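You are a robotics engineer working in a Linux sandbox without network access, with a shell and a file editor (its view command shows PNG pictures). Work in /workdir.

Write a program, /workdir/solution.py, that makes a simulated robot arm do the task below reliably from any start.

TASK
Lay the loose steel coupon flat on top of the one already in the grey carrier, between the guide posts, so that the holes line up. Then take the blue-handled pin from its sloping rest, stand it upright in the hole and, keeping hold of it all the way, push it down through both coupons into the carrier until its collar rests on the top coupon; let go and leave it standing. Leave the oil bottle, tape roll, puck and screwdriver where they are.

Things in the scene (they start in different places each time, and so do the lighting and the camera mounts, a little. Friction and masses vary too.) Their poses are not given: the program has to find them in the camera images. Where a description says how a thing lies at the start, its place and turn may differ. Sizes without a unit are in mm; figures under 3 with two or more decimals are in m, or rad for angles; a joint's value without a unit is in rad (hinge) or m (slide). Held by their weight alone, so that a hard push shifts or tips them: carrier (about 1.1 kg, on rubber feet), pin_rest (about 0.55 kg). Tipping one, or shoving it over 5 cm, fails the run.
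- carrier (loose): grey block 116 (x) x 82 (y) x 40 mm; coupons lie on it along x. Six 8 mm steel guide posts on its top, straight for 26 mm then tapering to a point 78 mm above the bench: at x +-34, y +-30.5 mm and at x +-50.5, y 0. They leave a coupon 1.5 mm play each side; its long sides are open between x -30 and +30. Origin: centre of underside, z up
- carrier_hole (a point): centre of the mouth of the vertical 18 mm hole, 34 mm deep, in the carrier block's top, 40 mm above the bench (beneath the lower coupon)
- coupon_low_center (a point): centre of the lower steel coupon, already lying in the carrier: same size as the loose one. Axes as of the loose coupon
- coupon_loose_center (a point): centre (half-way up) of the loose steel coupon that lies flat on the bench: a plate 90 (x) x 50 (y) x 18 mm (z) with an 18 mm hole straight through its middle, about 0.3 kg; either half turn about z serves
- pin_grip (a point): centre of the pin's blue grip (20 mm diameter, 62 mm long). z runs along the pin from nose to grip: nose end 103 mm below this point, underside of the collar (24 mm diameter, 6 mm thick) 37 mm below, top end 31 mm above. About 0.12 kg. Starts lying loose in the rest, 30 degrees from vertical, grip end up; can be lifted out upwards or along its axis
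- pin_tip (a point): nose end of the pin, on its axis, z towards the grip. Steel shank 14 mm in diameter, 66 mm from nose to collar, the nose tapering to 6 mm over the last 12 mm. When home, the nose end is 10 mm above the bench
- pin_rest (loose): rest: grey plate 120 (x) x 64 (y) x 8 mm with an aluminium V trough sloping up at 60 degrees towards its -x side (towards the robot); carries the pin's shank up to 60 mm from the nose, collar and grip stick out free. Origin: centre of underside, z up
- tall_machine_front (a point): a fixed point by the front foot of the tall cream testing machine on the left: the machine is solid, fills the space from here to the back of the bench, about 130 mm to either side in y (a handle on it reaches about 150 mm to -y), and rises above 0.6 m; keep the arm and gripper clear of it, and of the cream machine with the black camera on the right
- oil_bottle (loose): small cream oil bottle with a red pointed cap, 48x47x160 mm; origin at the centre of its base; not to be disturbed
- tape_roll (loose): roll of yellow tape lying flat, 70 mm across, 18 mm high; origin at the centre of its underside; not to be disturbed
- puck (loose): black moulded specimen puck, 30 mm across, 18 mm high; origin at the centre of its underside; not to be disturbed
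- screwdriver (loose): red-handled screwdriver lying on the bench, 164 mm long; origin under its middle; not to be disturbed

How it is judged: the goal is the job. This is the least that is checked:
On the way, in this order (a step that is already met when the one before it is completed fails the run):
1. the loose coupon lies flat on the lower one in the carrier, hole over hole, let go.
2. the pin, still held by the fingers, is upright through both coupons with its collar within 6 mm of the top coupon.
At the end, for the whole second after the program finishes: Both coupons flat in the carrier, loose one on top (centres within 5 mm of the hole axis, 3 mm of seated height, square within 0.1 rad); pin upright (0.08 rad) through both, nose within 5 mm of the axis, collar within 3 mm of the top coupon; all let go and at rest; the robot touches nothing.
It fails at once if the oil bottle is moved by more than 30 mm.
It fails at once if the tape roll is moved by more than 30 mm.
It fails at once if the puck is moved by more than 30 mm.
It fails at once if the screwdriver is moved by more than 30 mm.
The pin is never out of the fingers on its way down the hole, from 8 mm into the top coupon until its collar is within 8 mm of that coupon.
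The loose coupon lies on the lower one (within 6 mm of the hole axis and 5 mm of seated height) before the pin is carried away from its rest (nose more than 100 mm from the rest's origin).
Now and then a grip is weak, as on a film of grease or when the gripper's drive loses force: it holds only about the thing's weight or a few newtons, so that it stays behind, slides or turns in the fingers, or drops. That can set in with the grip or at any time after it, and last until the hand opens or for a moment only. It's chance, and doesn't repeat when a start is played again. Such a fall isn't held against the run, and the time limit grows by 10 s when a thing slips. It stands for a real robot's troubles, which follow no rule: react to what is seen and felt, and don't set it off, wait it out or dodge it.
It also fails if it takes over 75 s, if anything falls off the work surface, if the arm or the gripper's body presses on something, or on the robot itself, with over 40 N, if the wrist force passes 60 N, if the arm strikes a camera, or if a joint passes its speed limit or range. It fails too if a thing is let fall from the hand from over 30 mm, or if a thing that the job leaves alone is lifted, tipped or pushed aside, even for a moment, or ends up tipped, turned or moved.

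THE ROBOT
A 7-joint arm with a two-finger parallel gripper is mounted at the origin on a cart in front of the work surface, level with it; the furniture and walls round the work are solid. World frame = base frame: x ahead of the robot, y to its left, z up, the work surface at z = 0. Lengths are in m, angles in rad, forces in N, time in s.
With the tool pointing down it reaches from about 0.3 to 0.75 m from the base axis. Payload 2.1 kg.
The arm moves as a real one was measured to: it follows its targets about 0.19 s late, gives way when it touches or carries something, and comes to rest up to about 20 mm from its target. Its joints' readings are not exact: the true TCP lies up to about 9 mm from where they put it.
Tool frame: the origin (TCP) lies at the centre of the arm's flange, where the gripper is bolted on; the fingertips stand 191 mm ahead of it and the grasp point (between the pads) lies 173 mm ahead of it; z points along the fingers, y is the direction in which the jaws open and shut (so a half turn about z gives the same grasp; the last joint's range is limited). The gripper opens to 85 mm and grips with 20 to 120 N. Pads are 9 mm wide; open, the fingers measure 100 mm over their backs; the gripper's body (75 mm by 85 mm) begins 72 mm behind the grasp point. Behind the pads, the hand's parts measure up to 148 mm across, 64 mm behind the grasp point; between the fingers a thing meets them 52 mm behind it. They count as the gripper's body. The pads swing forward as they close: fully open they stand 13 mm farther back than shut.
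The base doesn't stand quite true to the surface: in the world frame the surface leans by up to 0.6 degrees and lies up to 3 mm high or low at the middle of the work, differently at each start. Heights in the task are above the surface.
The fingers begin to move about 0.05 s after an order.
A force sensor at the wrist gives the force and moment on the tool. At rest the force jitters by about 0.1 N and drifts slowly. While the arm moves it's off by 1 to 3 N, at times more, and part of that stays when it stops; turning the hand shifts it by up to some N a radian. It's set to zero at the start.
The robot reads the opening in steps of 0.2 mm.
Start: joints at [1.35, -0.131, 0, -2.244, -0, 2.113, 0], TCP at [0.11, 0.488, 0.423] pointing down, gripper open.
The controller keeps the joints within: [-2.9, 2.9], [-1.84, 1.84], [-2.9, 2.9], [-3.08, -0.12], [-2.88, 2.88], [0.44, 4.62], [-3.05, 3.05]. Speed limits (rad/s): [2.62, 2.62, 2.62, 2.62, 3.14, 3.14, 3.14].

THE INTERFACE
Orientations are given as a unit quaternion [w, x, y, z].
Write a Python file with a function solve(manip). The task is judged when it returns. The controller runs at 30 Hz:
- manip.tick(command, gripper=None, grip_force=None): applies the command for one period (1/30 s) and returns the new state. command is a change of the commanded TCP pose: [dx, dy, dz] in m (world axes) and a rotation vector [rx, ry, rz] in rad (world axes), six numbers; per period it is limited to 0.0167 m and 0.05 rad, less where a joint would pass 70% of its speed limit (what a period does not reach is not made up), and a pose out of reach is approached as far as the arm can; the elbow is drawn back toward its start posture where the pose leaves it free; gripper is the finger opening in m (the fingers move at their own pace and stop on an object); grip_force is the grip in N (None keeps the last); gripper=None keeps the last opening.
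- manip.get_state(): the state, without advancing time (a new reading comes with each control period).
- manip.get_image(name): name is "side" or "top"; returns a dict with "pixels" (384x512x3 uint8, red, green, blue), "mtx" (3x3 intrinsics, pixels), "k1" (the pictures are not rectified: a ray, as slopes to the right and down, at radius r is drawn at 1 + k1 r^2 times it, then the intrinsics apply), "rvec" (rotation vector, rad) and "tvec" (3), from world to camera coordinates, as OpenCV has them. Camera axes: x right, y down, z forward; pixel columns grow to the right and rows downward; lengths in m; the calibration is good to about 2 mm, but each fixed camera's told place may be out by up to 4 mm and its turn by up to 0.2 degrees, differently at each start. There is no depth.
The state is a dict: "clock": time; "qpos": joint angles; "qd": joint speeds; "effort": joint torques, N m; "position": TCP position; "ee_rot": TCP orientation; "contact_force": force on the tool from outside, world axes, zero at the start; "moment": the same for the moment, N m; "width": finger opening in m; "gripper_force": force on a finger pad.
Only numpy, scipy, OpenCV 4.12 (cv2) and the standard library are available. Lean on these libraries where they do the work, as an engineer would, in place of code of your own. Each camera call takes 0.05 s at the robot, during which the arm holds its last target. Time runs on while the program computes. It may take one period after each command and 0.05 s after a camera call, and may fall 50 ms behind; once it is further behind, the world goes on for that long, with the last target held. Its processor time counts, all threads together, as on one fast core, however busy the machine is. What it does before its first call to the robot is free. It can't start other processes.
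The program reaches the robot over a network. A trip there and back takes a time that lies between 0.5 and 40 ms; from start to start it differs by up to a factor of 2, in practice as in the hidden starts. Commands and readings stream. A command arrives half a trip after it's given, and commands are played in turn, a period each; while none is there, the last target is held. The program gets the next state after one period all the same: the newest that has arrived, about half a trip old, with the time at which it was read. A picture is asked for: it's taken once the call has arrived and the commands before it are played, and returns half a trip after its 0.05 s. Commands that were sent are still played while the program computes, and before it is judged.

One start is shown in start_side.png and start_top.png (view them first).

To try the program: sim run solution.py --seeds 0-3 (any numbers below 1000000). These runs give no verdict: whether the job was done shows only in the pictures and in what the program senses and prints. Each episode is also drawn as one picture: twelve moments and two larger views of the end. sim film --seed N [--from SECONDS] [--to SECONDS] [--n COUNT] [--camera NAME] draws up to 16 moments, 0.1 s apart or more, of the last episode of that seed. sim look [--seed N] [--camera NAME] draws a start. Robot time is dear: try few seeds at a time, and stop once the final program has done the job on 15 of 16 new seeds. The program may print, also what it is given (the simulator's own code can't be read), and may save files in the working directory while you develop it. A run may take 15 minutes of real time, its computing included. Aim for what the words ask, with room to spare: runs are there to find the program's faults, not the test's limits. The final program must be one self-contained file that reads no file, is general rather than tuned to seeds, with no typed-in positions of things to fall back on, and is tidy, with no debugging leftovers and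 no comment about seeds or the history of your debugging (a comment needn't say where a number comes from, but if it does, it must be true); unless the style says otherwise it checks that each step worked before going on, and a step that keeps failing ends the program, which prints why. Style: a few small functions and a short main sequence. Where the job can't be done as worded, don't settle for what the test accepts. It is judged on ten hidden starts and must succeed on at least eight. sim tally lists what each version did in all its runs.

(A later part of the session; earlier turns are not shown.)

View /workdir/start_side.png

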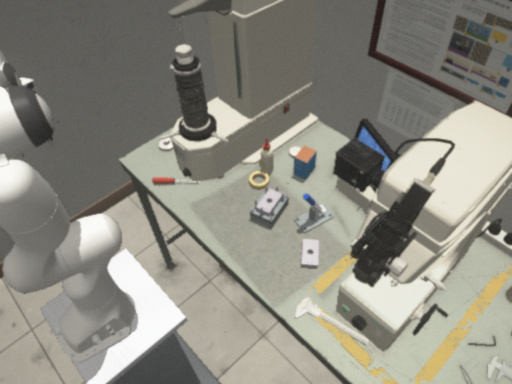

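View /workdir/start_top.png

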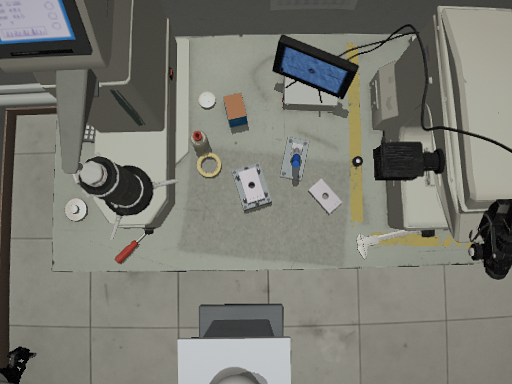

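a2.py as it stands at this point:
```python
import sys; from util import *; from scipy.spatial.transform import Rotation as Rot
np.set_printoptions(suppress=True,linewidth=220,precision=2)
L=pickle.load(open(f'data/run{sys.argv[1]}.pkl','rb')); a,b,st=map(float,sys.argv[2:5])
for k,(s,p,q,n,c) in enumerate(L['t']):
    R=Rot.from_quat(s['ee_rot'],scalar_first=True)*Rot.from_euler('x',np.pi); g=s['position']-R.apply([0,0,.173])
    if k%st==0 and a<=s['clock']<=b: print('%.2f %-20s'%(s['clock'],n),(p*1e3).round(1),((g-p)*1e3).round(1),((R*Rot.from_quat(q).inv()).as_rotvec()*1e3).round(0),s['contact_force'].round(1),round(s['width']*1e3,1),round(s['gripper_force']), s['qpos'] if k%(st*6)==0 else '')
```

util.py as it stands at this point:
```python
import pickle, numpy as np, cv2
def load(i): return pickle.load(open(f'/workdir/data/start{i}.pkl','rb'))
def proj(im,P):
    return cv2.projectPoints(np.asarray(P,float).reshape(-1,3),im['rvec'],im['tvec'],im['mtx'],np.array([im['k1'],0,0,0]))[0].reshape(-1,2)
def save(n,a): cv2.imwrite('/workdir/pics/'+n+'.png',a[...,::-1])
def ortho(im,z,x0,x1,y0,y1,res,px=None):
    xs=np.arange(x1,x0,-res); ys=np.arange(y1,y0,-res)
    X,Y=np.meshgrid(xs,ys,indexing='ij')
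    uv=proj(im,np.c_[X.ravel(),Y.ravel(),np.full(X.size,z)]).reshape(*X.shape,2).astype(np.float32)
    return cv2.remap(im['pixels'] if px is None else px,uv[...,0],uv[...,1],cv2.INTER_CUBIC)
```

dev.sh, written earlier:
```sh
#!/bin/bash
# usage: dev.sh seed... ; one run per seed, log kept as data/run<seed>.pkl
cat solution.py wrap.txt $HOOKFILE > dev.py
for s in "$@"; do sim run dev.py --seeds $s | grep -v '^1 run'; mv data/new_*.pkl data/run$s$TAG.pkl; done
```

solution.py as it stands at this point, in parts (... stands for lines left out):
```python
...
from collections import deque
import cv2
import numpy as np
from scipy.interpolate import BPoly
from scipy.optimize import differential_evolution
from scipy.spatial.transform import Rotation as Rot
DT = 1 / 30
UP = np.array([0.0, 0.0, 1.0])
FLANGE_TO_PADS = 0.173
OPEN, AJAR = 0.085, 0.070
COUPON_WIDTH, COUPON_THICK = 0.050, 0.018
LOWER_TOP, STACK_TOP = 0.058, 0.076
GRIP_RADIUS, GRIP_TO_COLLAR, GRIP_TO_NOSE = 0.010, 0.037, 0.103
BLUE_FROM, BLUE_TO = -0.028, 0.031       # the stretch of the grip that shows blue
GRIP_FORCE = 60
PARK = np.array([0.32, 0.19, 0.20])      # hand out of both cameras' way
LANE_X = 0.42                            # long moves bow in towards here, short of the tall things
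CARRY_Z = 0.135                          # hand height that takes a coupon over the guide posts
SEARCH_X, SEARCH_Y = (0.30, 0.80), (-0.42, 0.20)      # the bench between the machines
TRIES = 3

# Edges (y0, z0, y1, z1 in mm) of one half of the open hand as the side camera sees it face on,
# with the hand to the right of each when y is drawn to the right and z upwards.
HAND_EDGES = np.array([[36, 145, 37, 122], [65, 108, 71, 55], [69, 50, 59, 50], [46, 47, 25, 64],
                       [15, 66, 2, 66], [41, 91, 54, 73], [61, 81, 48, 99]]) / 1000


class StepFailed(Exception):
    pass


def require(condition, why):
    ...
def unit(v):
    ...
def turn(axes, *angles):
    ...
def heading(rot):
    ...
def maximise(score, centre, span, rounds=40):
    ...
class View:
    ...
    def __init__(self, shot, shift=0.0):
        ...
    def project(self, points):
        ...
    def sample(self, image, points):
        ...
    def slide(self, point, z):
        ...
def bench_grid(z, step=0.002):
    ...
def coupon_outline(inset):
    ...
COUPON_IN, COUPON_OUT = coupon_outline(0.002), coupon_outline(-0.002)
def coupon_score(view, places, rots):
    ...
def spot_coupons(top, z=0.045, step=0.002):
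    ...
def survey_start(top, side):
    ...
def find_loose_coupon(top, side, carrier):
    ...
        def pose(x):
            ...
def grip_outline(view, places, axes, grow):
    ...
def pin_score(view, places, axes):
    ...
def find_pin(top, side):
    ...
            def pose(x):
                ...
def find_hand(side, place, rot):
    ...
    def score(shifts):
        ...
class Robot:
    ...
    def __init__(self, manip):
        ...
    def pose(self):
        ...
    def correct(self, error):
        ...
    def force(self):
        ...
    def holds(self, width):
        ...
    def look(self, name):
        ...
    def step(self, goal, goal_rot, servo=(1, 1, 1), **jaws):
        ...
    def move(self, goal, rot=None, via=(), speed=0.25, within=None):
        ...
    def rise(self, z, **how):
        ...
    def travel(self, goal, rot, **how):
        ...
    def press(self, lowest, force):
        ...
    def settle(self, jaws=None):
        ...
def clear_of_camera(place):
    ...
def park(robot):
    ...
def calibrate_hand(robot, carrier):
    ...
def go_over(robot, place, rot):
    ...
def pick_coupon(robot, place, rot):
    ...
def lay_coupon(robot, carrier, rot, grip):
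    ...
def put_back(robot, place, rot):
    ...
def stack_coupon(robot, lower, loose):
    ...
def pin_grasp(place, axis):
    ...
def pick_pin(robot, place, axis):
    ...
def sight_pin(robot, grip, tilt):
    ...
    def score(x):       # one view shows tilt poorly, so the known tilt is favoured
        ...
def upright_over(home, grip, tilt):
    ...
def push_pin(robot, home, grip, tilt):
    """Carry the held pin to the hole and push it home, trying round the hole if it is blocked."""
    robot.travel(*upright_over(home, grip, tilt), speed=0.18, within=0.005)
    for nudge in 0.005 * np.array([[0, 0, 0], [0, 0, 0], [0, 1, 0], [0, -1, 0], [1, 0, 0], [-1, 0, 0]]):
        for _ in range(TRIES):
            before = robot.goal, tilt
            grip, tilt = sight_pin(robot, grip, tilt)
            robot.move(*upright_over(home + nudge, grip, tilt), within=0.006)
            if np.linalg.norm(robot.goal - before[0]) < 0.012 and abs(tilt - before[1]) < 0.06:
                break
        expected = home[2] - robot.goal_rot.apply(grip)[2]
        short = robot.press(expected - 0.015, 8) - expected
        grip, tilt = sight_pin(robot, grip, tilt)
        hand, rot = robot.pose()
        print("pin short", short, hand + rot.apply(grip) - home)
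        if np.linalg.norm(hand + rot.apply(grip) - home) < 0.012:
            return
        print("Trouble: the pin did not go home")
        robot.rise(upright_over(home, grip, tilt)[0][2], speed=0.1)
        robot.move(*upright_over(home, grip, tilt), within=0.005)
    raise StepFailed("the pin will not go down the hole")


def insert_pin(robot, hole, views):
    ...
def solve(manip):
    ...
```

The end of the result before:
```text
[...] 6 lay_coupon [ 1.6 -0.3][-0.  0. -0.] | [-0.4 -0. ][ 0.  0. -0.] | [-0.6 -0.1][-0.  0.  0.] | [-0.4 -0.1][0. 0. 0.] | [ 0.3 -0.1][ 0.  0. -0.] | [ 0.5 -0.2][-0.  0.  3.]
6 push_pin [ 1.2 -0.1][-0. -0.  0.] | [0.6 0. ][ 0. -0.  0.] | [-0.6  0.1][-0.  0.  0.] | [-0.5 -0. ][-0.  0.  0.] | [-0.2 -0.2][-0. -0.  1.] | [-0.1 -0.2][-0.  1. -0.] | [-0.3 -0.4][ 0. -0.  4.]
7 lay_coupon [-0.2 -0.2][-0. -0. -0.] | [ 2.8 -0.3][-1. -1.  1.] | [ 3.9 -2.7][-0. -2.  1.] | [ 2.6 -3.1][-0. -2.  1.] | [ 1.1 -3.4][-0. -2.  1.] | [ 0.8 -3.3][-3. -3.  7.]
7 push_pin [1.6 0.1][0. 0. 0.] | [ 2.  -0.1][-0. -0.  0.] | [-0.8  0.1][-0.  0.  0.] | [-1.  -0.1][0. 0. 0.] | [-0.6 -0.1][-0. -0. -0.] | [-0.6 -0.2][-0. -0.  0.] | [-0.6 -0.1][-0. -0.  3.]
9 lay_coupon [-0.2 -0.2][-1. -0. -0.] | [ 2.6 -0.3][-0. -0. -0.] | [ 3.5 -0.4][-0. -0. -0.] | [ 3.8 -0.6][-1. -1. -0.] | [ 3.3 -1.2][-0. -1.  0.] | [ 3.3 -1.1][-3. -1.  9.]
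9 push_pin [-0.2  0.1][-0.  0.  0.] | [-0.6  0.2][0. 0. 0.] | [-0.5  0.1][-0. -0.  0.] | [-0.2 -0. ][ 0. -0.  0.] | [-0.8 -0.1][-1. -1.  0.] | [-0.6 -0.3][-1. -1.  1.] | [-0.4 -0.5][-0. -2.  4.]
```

```bash
cd /workdir; python3 - <<'E'
s=open('solution.py').read()
s=s.replace('''[[36, 145, 37, 122], [65, 108, 71, 55], [69, 50, 59, 50], [46, 47, 25, 64],
                       [15, 66, 2, 66], [41, 91, 54, 73], [61, 81, 48, 99]]''','''[[36, 143, 37, 120], [65, 106, 71, 53], [69, 48, 59, 48], [46, 45, 25, 62],
                       [15, 64, 2, 64], [41, 89, 54, 71], [61, 79, 48, 97]]''')
s=s.replace("rot.apply(grip) - home) < 0.012","rot.apply(grip) - home) < 0.015")
open('solution.py','w').write(s)
E
cat > inj.sh <<'E'
#!/bin/bash
# inj.sh seed tag caller tick width nticks
cat > hook.txt <<H

_n = [0, 0]
def HOOK(r, k):
    import sys
    who = sys._getframe(3).f_code.co_name + '/' + sys._getframe(4).f_code.co_name + '/' + sys._getframe(5).f_code.co_name
    if '$3' in who: _n[0] += 1
    if _n[0] >= $4:
        _n[1] += 1
        if _n[1] == 1: print('INJECT', r.pose()[0])
        if _n[1] <= $6: return dict(k, gripper=$5)
        if _n[1] == $6 + 1 and k.get('gripper') is None: return dict(k, gripper=0.0)
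    return k
H
HOOKFILE=hook.txt TAG=$2 ./dev.sh $1 | sed 's/np.float64//g'
E
chmod +x inj.sh; ./inj.sh 10 i travel/lay_coupon 20 0.053 12; ./inj.sh 12 i travel/push_pin 25 0.023 12
```

```text
seed 10: ran (58.13 s, 2.09 s of it while the program computed)
  peaks (forces smoothed over 0.04 s; joint_speed as a share of its limit): {'wrist_N': 11.66, 'joint_speed': 0.4}
  printed:
    3.4 hand [-0.006  -0.0001  0.    ] 0.43023061752319336
    10.5 Trouble: the coupon slipped out as it was lifted
    14.2 stack [ 0.0581 -0.1117 -0.041 ] [ 0.04   -0.0094  0.4892] False
    22.6 pick [-0.0002 -0.0001  0.0008] [-0.0033  0.0038 -0.0061]
    23.2 INJECT [ 0.4401 -0.1368  0.1339]
    24.4 Trouble: the coupon fell on the way
    27.9 stack [-0.0026 -0.011   0.0291] [0.0595 0.2943 0.354 ] False
    33.5 pick [-0.0036  0.001   0.0087] [-0.0033  0.0038 -0.0061]
    37.7 coupon short 0.0038217410581715128 [ 0.0009 -0.0002  0.0038] [0.3055 1.5569 4.0273]
    41.2 stack [ 0.0008 -0.0001  0.0191] [ 0.0567 -0.0069 -0.0081] [-0.0001  0.     -0.0027]
    41.4 pin [(1.42)] [ 0.5893 -0.0939  0.1202] [-0.4869 -0.1056  0.867 ]
    46.0 pin grip [ 0.0018 -0.0004 -0.0016] [-0.4564  0.0014  0.8898] 0.017516 [0.156  1.1389 2.1276]
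    49.0 held pin [-0.0036  0.      0.0036 -0.0039] 0.45980611318729525
    53.7 held pin [-0.0006  0.     -0.0002  0.0035] 0.4026472812956003
    53.7 pin short 0.006472736849464422 [-0.0006  0.0002  0.0065]
    56.8 pin [(1.23)] [ 0.4296 -0.0591  0.1164] [ 0.0021 -0.0005  1.    ]
    56.8 end [0.0009 0.0007 0.0034]
    56.8 Done: the coupons are stacked and the pin is home.
seed 10 drawn, picture: /workdir/pics/film_37_10.png
seed 12: ran (48.29 s, 1.49 s of it while the program computed)
  peaks (forces smoothed over 0.04 s; joint_speed as a share of its limit): {'wrist_N': 17.68, 'joint_speed': 0.65}
  printed:
    3.6 hand [-0.0062  0.0009  0.    ] 0.7469482421875
    11.2 pick [0.0002 0.0002 0.001 ] [-0.0028  0.0056 -0.0069]
    15.9 coupon short -0.00028613426805827735 [ 0.0019 -0.     -0.0003] [-1.2246  1.995   2.9748]
    19.4 stack [ 0.001  -0.001   0.0167] [ 0.0881 -0.0631 -0.0103] [-0.0009 -0.001  -0.001 ]
    19.7 pin [(1.49), (1.14)] [ 0.5965 -0.0857  0.1219] [-0.4941 -0.0515  0.8679]
    24.4 pin grip [ 0.002  -0.0005 -0.0017] [-0.4541  0.0012  0.891 ] 0.017365000000000002 [-1.0078  1.4183  2.7822]
    26.0 INJECT [ 0.457  -0.0537  0.2247]
    27.3 Trouble: the pin is out of the fingers
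    29.7 pin [(1.14)] [ 0.7326 -0.0197  0.1483] [-0.1046 -0.5487  0.8294]
    29.7 end [ 0.2541 -0.0022  0.0353]
    34.5 Trouble: the fingers did not close on the pin
    37.9 pin [(1.01)] [ 0.7541 -0.0188  0.0733] [-0.1032 -0.6595  0.7446]
    37.9 end [ 0.2756 -0.0014 -0.0397]
    43.2 Trouble: the fingers did not close on the pin
    46.9 pin [(1.01)] [ 0.7541 -0.0183  0.0733] [-0.1098 -0.6362  0.7637]
    46.9 end [ 0.2756 -0.0009 -0.0397]
    46.9 Giving up: the pin could not be got home
seed 12 drawn, picture: /workdir/pics/film_38_12.png
```

View /workdir/pics/film_37_10.png

View /workdir/pics/film_38_12.png

```bash
cd /workdir; python3 a2.py 10i 8.5 11 2
```

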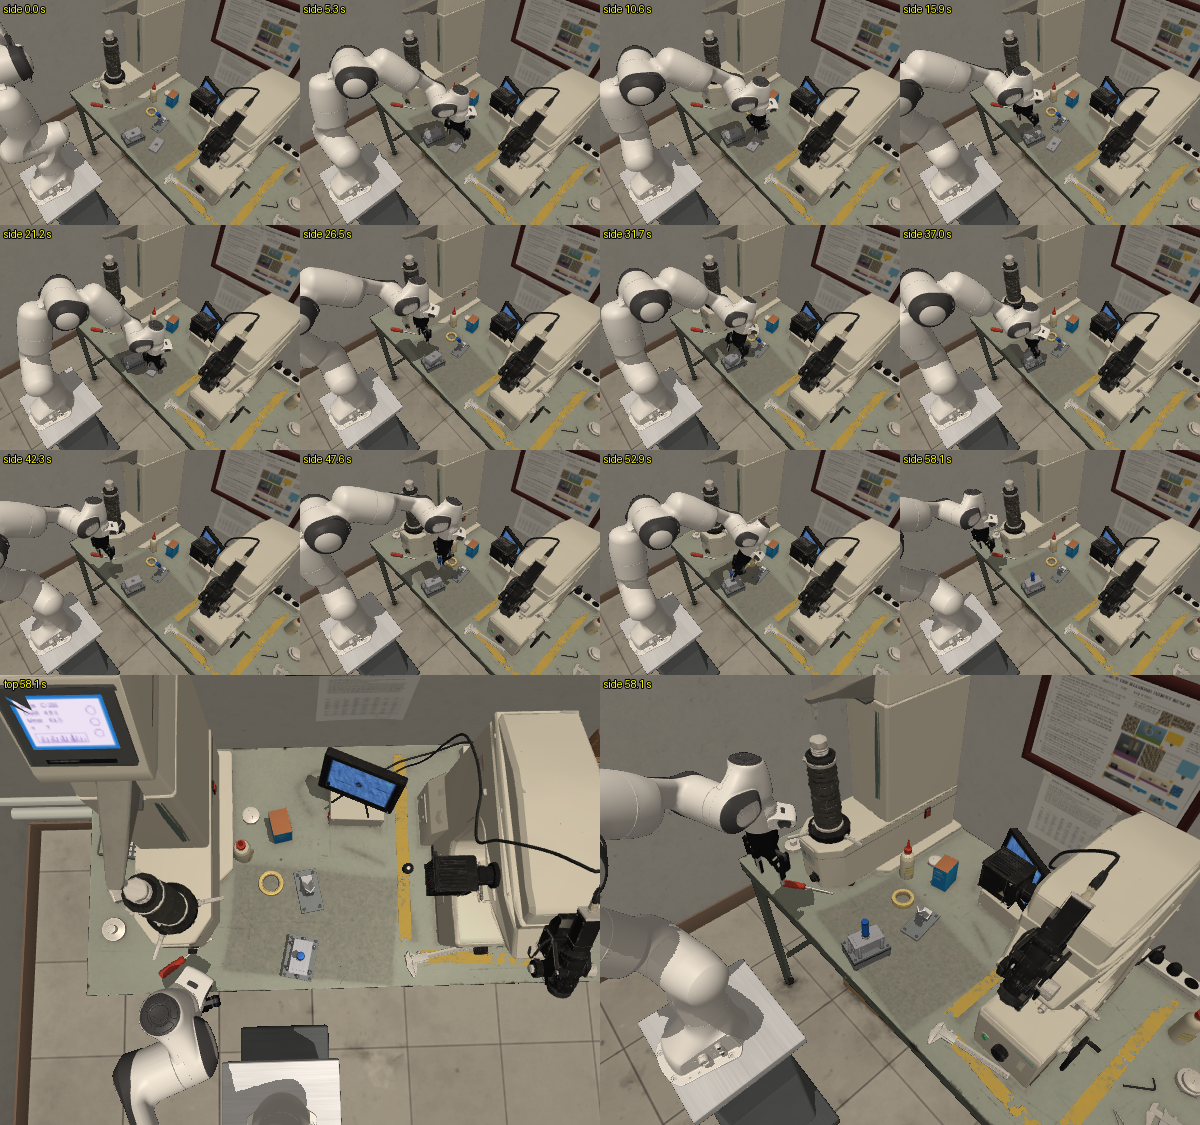

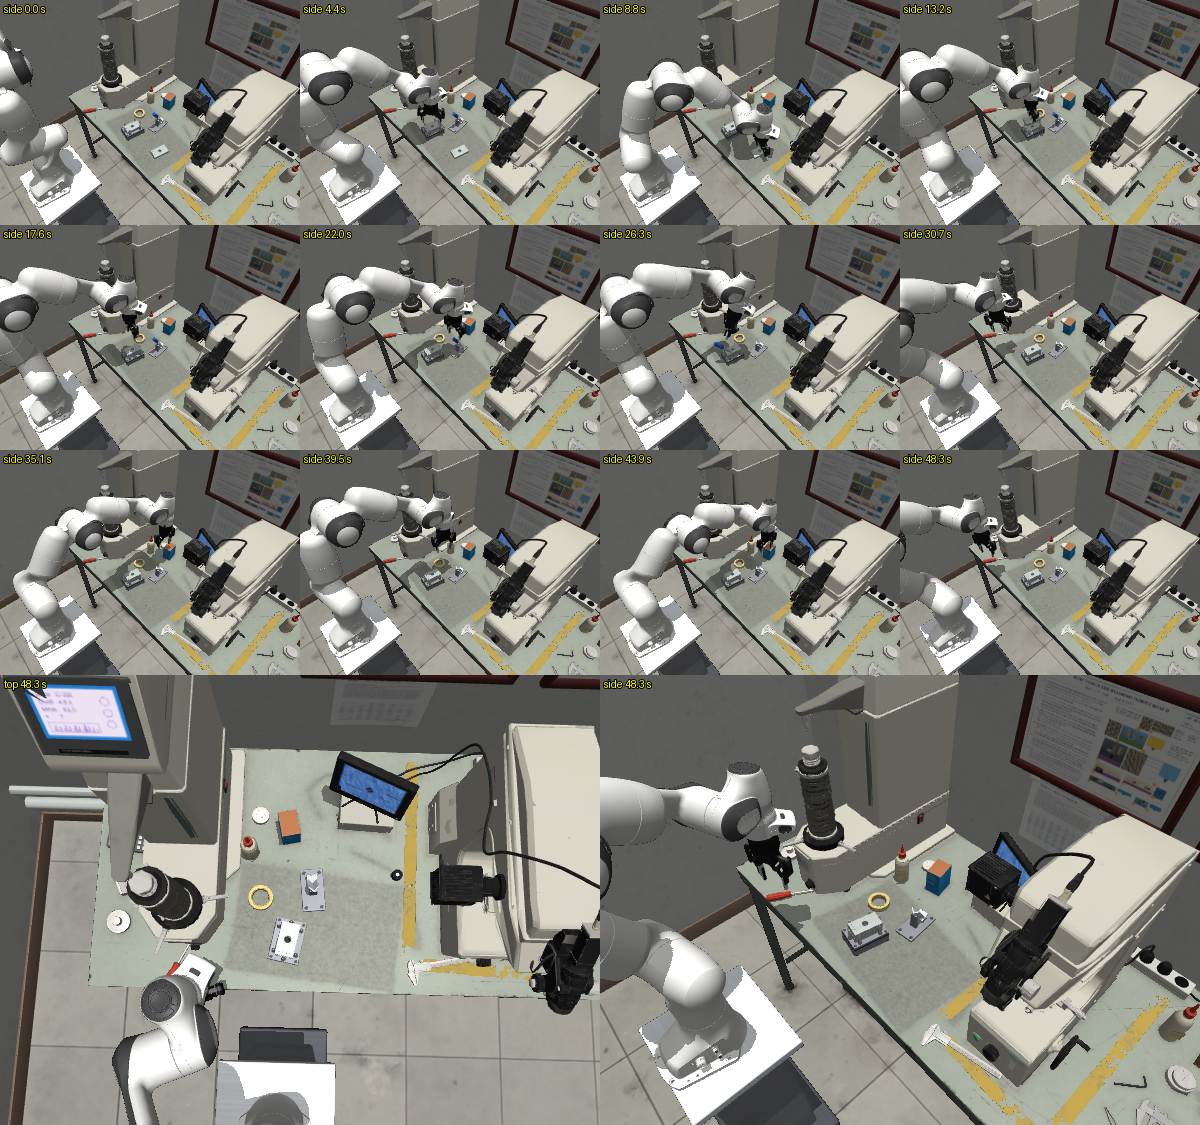

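```text
8.50 settle/pick_coupon   [ 495.2 -189.3   23.4] [ 2.2 -0.2 -0. ] [ -3. -14.  21.] [ 1.5  1.2 -0.3] 85.0 0 
8.57 settle/pick_coupon   [ 495.2 -189.3   23.4] [1.6 0.1 0.3] [ -3. -13.  20.] [ 1.2  1.2 -0.3] 76.6 0 
8.63 settle/pick_coupon   [ 495.2 -189.3   23.4] [1.2 0.3 0.5] [ -2. -13.  20.] [0.9 1.4 0.1] 66.6 0 
8.70 settle/pick_coupon   [ 495.2 -189.3   23.4] [0.9 0.4 0.5] [ -2. -13.  19.] [ 1.1  1.3 -0.1] 56.6 0 [-0.23  0.35 -0.12 -2.3   0.1   2.66 -0.73]
8.77 settle/pick_coupon   [ 495.2 -189.3   23.4] [0.9 0.2 1.3] [ -3. -14.  19.] [ 0.9  1.2 -2. ] 47.3 55 
8.83 settle/pick_coupon   [ 495.2 -189.3   23.4] [1.2 0.2 2.7] [ -3. -16.  19.] [ 1.2  1.3 -2.3] 47.0 65 
8.90 settle/pick_coupon   [ 495.2 -189.3   23.4] [0.1 0.6 2. ] [ -2. -14.  19.] [ 0.5  1.5 -2.7] 47.0 65 
8.97 settle/pick_coupon   [ 495.2 -189.3   23.4] [-0.9  1.   1.4] [ -1. -12.  19.] [ 0.9  1.3 -1. ] 47.0 66 
9.03 settle/pick_coupon   [ 495.2 -189.3   23.4] [-0.9  1.1  1.4] [ -1. -12.  19.] [ 1.8  1.2 -2. ] 47.1 62 
9.10 settle/pick_coupon   [ 495.2 -189.3   23.4] [-1.2  1.2  1.2] [ -1. -11.  19.] [ 1.7  0.8 -0.4] 48.0 40 [-0.25  0.34 -0.11 -2.31  0.09  2.66 -0.72]
9.17 settle/pick_coupon   [ 495.2 -189.3   23.4] [-1.3  1.2  1.1] [ -1. -11.  19.] [1.6 1.4 0.1] 48.2 37 
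9.23 settle/pick_coupon   [ 495.2 -189.3   23.4] [-1.3  1.2  1.1] [ -1. -11.  19.] [1.9 1.  0.3] 48.2 37 
9.30 move/rise            [ 495.2 -189.3   25. ] [-1.3  1.2 -0.5] [ -1. -11.  19.] [1.7 0.9 0.3] 48.2 37 
9.37 move/rise            [ 495.2 -189.3   29.1] [-1.3  1.2 -4.6] [ -0. -11.  19.] [ 2.   1.  -0.2] 48.2 37 
9.43 move/rise            [ 495.2 -189.3   34.8] [ -1.2   1.1 -10.2] [ -1. -11.  18.] [ 1.5  1.1 -1.6] 48.2 37 
9.50 move/rise            [ 495.2 -189.3   41. ] [ -1.3   1.2 -16.3] [ -1. -11.  17.] [ 1.4  0.9 -2.8] 48.2 36 [-0.26  0.34 -0.1  -2.31  0.08  2.66 -0.72]
9.57 move/rise            [ 495.2 -189.3   46.6] [ -1.7   1.2 -21.1] [-1. -9. 16.] [ 1.   1.1 -3.3] 48.2 36 
9.63 move/rise            [ 495.2 -189.3   50.8] [ -2.    1.3 -22.8] [-0. -7. 15.] [ 1.5  2.1 -3.1] 48.2 33 
9.70 move/rise            [ 495.2 -189.3   52.4] [ -2.1   1.4 -20. ] [ 0. -6. 14.] [ 0.8  1.3 -2.9] 48.2 27 
9.77 move/rise            [ 495.2 -189.3   52.8] [ -1.8   1.4 -14.6] [ 1. -6. 13.] [ 0.8  1.  -1.8] 48.0 19 
9.83 move/rise            [ 495.2 -189.3   56.2] [ -0.5   0.6 -11. ] [ -0. -11.  12.] [0.7 1.4 0.8] 33.8 0 
9.90 move/rise            [ 495.2 -189.3   62.4] [  0.1   0.4 -10.7] [  0. -13.  11.] [1.7 1.7 0. ] 17.8 0 [-0.27  0.28 -0.1  -2.31  0.06  2.6  -0.7 ]
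9.97 move/rise            [ 495.2 -189.3   70.7] [  0.4   0.4 -13.5] [  1. -14.  10.] [ 0.9  1.2 -0.2] 2.0 0 
10.03 move/rise            [ 495.2 -189.3   80.6] [  0.2   0.7 -18.3] [  1. -14.   9.] [ 0.7  1.3 -0.9] 0.0 0 
10.10 move/rise            [ 495.2 -189.3   91.3] [ -0.1   1.  -23.7] [  2. -12.   9.] [ 0.5  1.1 -0.6] 0.0 0 
10.17 move/rise            [ 495.2 -189.3  102.4] [ -0.3   1.4 -28.4] [  4. -11.   8.] [ 0.8  1.2 -0. ] 0.0 0 
10.23 move/rise            [ 495.2 -189.3  113.2] [ -0.3   1.6 -31.1] [ 5. -9.  8.] [ 0.3  0.9 -0.2] 0.0 0 
10.30 move/rise            [ 495.2 -189.3  123.1] [  0.2   1.7 -31.1] [ 6. -8.  8.] [1.  1.3 0.3] 0.0 0 [-0.27  0.2  -0.09 -2.3   0.04  2.5  -0.68]
10.37 move/rise            [ 495.2 -189.3  131.4] [  0.8   1.7 -28.5] [ 7. -8.  8.] [ 2.8  0.8 -0.8] 0.0 0 
10.43 move/rise            [ 495.2 -189.3  137.6] [  1.4   1.7 -23. ] [ 8. -9.  8.] [ 2.1  0.1 -0.4] 0.0 0 
10.50 move/rise            [ 495.2 -189.3  140.9] [  1.7   1.6 -15.2] [  8. -11.   8.] [ 2.   0.1 -0.3] 0.0 0 
10.57 settle/stack_coupon  [ 495.2 -189.3  141.4] [ 1.7  1.6 -5.8] [  9. -13.   7.] [ 1.9  0.7 -0.2] 0.0 0 
10.63 settle/stack_coupon  [ 495.2 -189.3  141.4] [1.5 1.5 2. ] [  9. -15.   7.] [1.2 1.3 0.5] 3.6 0 
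10.70 settle/stack_coupon  [ 495.2 -189.3  141.4] [1.  1.6 6.9] [  8. -16.   7.] [0.6 1.5 0.4] 13.4 0 [-0.28  0.09 -0.09 -2.27  0.03  2.37 -0.67]
10.77 settle/stack_coupon  [ 495.2 -189.3  141.4] [0.7 1.6 9.2] [  8. -17.   6.] [1.  1.  1.1] 23.4 0 
10.83 settle/stack_coupon  [ 495.2 -189.3  141.4] [0.5 1.6 9.5] [  8. -17.   6.] [ 1.3  1.2 -0.2] 33.4 0 
10.90 settle/stack_coupon  [ 495.2 -189.3  141.4] [0.2 1.6 9.4] [  9. -16.   6.] [1.2 1.4 0.1] 43.5 0 
10.97 settle/stack_coupon  [ 495.2 -189.3  141.4] [0.1 1.7 9.3] [  9. -15.   6.] [1.4 1.5 0.1] 53.5 0
```

```bash
cd /workdir; cat > t7.py <<'E'
from util import *; from solution import *; import glob
np.set_printoptions(suppress=True,linewidth=200,precision=2)
for n in range(16):
    d=load(n); top=View(d['top'][0]); grid=bench_grid(.07); px=top.sample(np.float32(d['top'][0]['pixels']),grid)
    k,lab,st,ce=cv2.connectedComponentsWithStats(np.uint8(top.sample(top.blue,grid)>.2))
    o=[]
    for j in range(1,k):
        if st[j,4]>15:
            r,g,b=px[lab==j].mean(0); o.append('%d %s %s h%.2f'%(st[j,4],grid[int(ce[j,1]),int(ce[j,0]),:2],np.array([r,g,b]).round(),(g-r)/(b-r)))
    print(n,o)
for f in sorted(glob.glob('data/run*.pkl')):
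    L=pickle.load(open(f,'rb'))['t']; g=np.array([(t[0]['gripper_force'],t[0]['width'],t[0]['clock']) for t in L])
    bad=[i for i in range(3,len(g)-4) if 8<g[i:i+4,0].min() and g[i:i+4,0].max()<52 and g[i,1]<.052 and g[i,1]>.005]
    if bad: print(f,g[bad[0]],g[bad[-1]],L[bad[0]][3])
E
python3 t7.py; sim film --seed 12 --from 25.9 --to 27.5 --n 12 --camera side
```

```text
0 ['185 [ 0.57 -0.13] [ 39.  76. 130.] h0.40', '86 [ 0.75 -0.02] [18. 53. 74.] h0.62']
1 ['165 [ 0.67 -0.12] [ 40.  76. 133.] h0.38', '186 [ 0.76 -0.03] [26. 63. 89.] h0.59']
2 ['168 [ 0.61 -0.23] [ 39.  70. 127.] h0.36', '152 [ 0.76 -0.03] [18. 48. 69.] h0.59']
3 ['196 [ 0.57 -0.07] [ 34.  65. 117.] h0.37', '206 [ 0.75 -0.03] [25. 59. 85.] h0.57']
4 ['178 [ 0.61 -0.17] [ 40.  79. 137.] h0.40', '180 [ 0.75 -0.02] [19. 52. 75.] h0.59']
5 ['179 [ 0.59 -0.12] [ 38.  71. 127.] h0.37', '126 [ 0.75 -0.03] [14. 46. 67.] h0.60']
6 ['159 [ 0.63 -0.12] [ 58.  78. 127.] h0.30']
7 ['186 [ 0.58 -0.18] [ 34.  66. 124.] h0.35', '183 [ 0.76 -0.02] [15. 42. 62.] h0.57']
8 ['177 [ 0.63 -0.16] [ 36.  69. 125.] h0.37', '198 [ 0.76 -0.02] [18. 50. 72.] h0.59']
9 ['162 [ 0.66 -0.19] [ 35.  70. 123.] h0.39', '85 [ 0.75 -0.03] [15. 49. 69.] h0.62']
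10 ['173 [ 0.6 -0.1] [ 57.  85. 135.] h0.36', '35 [ 0.76 -0.04] [ 42.  75. 102.] h0.56']
11 ['178 [ 0.6  -0.09] [ 39.  74. 135.] h0.37', '194 [ 0.75 -0.02] [18. 49. 71.] h0.58']
12 ['174 [ 0.57 -0.15] [ 57.  85. 135.] h0.36']
13 ['193 [ 0.58 -0.27] [ 45.  82. 146.] h0.37', '210 [ 0.75 -0.03] [21. 54. 78.] h0.58']
14 ['174 [ 0.58 -0.05] [ 41.  76. 132.] h0.39', '192 [ 0.75 -0.02] [ 33.  77. 108.] h0.59']
15 ['152 [ 0.65 -0.21] [ 69.  97. 152.] h0.33']
data/run10i.pkl [39.58  0.05  9.07] [30.46  0.05  9.67] settle/pick_coupon
data/run13.pkl [51.23  0.02 27.12] [28.77  0.02 31.29] press/push_pin
picture: /workdir/pics/part_0_12.png
```

View /workdir/pics/part_0_12.png

```bash
cd /workdir; python3 a2.py 13 26 33 5
```

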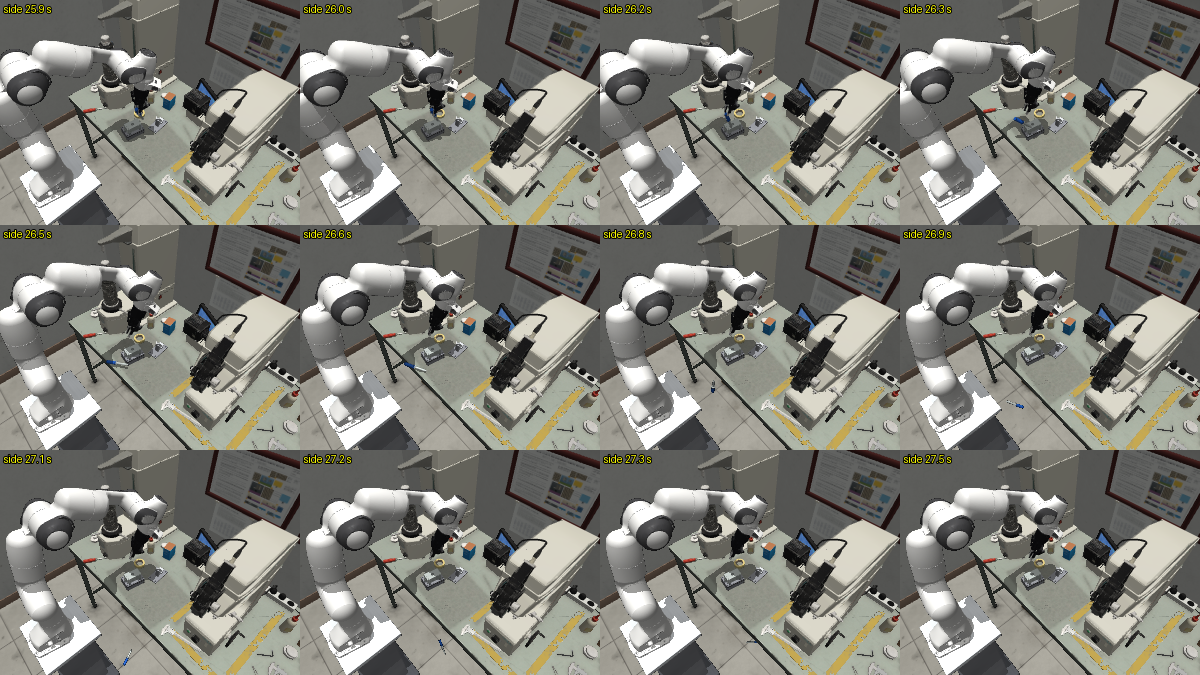

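```text
26.12 move/travel          [462.2 -32.5 225.7] [-10.2  -1.7   0.4] [-15. -44.  13.] [ 4.2  1.4 -1.9] 17.5 59 
26.28 move/travel          [462.2 -32.5 225.7] [-1.8 -2.4 -4.5] [-12. -25.  10.] [ 5.2  1.1 -1.8] 17.5 59 
26.45 move/travel          [462.2 -32.5 225.7] [ 0.8 -2.6 -4.6] [-10. -17.   9.] [ 5.2  1.6 -1.9] 17.5 59 [-0.15  0.16  0.03 -1.94  0.09  1.65  0.19]
26.62 settle/sight_pin     [462.2 -32.5 225.7] [ 1.4 -2.2 -1.4] [ -9. -14.   8.] [ 5.1  1.8 -1.6] 17.5 59 
26.78 settle/sight_pin     [462.2 -32.5 225.7] [ 1.9 -2.1  0.1] [ -8. -14.   7.] [ 4.9  1.6 -1.7] 17.5 59 
27.02 press/push_pin       [462.2 -32.5 222.7] [ 1.7 -2.2  3.1] [ -8. -14.   7.] [ 5.1  1.6 -1.8] 17.5 59 
27.19 press/push_pin       [462.2 -32.5 217.8] [ 1.6 -1.8  7.6] [ -6. -13.   6.] [ 5.   2.  -1.3] 18.4 30 
27.36 press/push_pin       [462.2 -32.5 213. ] [ 1.1 -1.4  9.6] [-5. -7.  5.] [ 4.9  1.4 -1.4] 18.4 29 
27.52 press/push_pin       [462.2 -32.5 208.3] [ 0.2 -1.  10.3] [-2.  2.  4.] [ 5.4  1.3 -1.7] 18.4 29 [-0.15  0.17  0.03 -1.93  0.09  1.64  0.19]
27.69 press/push_pin       [462.2 -32.5 203.5] [-0.8 -0.5 11.4] [ 0. 10.  4.] [ 5.6  1.1 -1.8] 18.4 29 
27.86 press/push_pin       [462.2 -32.5 198.5] [-1.4 -0.1 13. ] [ 2. 16.  4.] [ 5.3  1.3 -1.5] 18.4 29 
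28.02 press/push_pin       [462.2 -32.5 193.7] [-0.7 -0.1 13.9] [ 2. 16.  3.] [ 5.2  2.  -1.7] 18.4 29 
28.19 press/push_pin       [462.2 -32.5 188.7] [-0.1 -0.2 13.9] [ 2. 14.  1.] [ 4.6  0.9 -2. ] 18.4 29 
28.36 press/push_pin       [462.2 -32.5 183.8] [ 0.1 -0.2 13.8] [ 1. 12. -0.] [ 5.1  1.4 -1.7] 18.4 29 
28.52 press/push_pin       [462.2 -32.5 178.8] [ 0.2 -0.2 13.8] [ 1.  9. -2.] [ 5.4  1.8 -1.1] 18.4 29 [-0.15  0.21  0.03 -1.95  0.1   1.69  0.19]
28.69 press/push_pin       [462.2 -32.5 174.1] [ 0.1 -0.2 13.7] [-0.  7. -3.] [ 5.3  1.3 -1.5] 18.4 29 
28.86 press/push_pin       [462.2 -32.5 169.2] [-0.1 -0.3 13.9] [-1.  6. -4.] [ 5.1  1.4 -1.4] 18.4 29 
29.02 press/push_pin       [462.2 -32.5 164.4] [-0.2 -0.3 14. ] [-1.  5. -5.] [ 5.4  0.9 -1.1] 18.4 29 
29.19 press/push_pin       [462.2 -32.5 159.6] [-0.3 -0.5 14.1] [-2.  4. -6.] [ 5.4  1.4 -1.3] 18.4 29 
29.36 press/push_pin       [462.2 -32.5 154.7] [-0.2 -0.6 14.1] [-2.  3. -7.] [ 5.2  1.4 -2.3] 18.4 29 
29.52 press/push_pin       [462.2 -32.5 149.8] [-0.2 -0.6 14.2] [-3.  3. -9.] [ 5.1  1.  -1.6] 18.4 29 [-0.15  0.23  0.03 -1.99  0.1   1.76  0.19]
29.69 press/push_pin       [462.2 -32.5 145. ] [-0.4 -0.6 14.2] [-3.  4. -9.] [ 4.9  0.2 -0.8] 18.4 30 
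29.86 press/push_pin       [462.2 -32.5 140.5] [-0.5 -0.7 14.1] [ -4.   3. -10.] [ 5.   1.  -1.3] 18.4 29 
30.02 press/push_pin       [462.2 -32.5 135.9] [-0.4 -0.9 13.9] [ -4.   3. -11.] [ 4.8  1.1 -1.1] 18.4 29 
30.19 press/push_pin       [462.2 -32.5 131.1] [-0.3 -0.8 14.1] [ -5.   3. -12.] [ 5.1  0.7 -1. ] 18.4 29 
30.36 press/push_pin       [462.2 -32.5 126.3] [-0.2 -0.8 14.4] [ -5.   3. -12.] [ 4.9  0.2 -1.4] 18.4 29 
30.52 press/push_pin       [462.2 -32.5 121.5] [-0.1 -0.7 14.5] [ -6.   3. -12.] [ 4.7  0.5 -1.9] 18.4 29 [-0.15  0.27  0.03 -2.02  0.1   1.82  0.19]
30.69 press/push_pin       [462.2 -32.5 116.6] [-0.1 -0.6 14.5] [ -6.   3. -13.] [ 4.5 -0.3 -1.5] 18.4 29 
30.86 press/push_pin       [462.2 -32.6 111.9] [-0.  -0.5 14.4] [ -7.   3. -13.] [ 4.8 -0.3 -1.8] 18.4 29 
31.02 press/push_pin       [462.2 -32.7 107.2] [ 0.1 -0.3 15.3] [ -7.   3. -13.] [ 5.2 -0.9  2.2] 18.4 29 
31.19 press/push_pin       [462.2 -33.  104.4] [ 0.5 -0.1 17.7] [ -7.   1. -14.] [ 5.1 -0.8  2.4] 18.4 29 
31.36 press/push_pin       [462.2 -33.4 102. ] [ 1.   0.1 18.3] [ -7.  -1. -12.] [ 5.1 -0.9  2.6] 18.4 29 
31.52 press/push_pin       [462.2 -34.  100.5] [ 1.2  0.7 19.2] [ -6.  -2. -11.] [ 4.9 -1.9  7.4] 17.1 63 [-0.15  0.3   0.03 -2.03  0.1   1.86  0.19]
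31.69 settle/sight_pin     [462.2 -34.6 101. ] [ 1.1  1.3 18.7] [-6. -2. -9.] [ 5.  -1.9  7.6] 17.1 63 
31.93 settle/push_pin      [462.2 -34.6 101. ] [ 1.2  1.2 18.7] [-5. -2. -8.] [ 4.8 -1.8  7.4] 17.1 63 
32.09 settle/push_pin      [462.2 -34.6 101. ] [ 0.6  1.7 15.4] [-4. -2. -4.] [ 5.2  1.6 -0.3] 35.5 0 
32.26 settle/push_pin      [462.2 -34.6 101. ] [-0.5  2.4 10.5] [-3.  2. -2.] [ 5.5  1.3 -0.3] 59.3 0 
32.42 settle/push_pin      [462.2 -34.6 101. ] [-0.7  2.4  9.4] [-2.  3. -2.] [ 5.4  1.5 -0.1] 59.9 0 
32.59 move/rise            [462.2 -34.6 104.8] [-0.6  2.4  5.6] [-2.  2. -2.] [ 5.6  1.8 -0. ] 59.9 0 [-0.15  0.31  0.03 -2.03  0.1   1.88  0.18]
32.76 move/rise            [462.2 -34.6 124.5] [ -0.4   2.3 -14.1] [-2.  2. -1.] [ 5.3  1.6 -0.1] 59.9 0 
32.92 move/rise            [462.2 -34.6 153.1] [  1.3   2.1 -39.6] [-3. -4. -1.] [ 5.9  1.4 -0.5] 59.9 0
```

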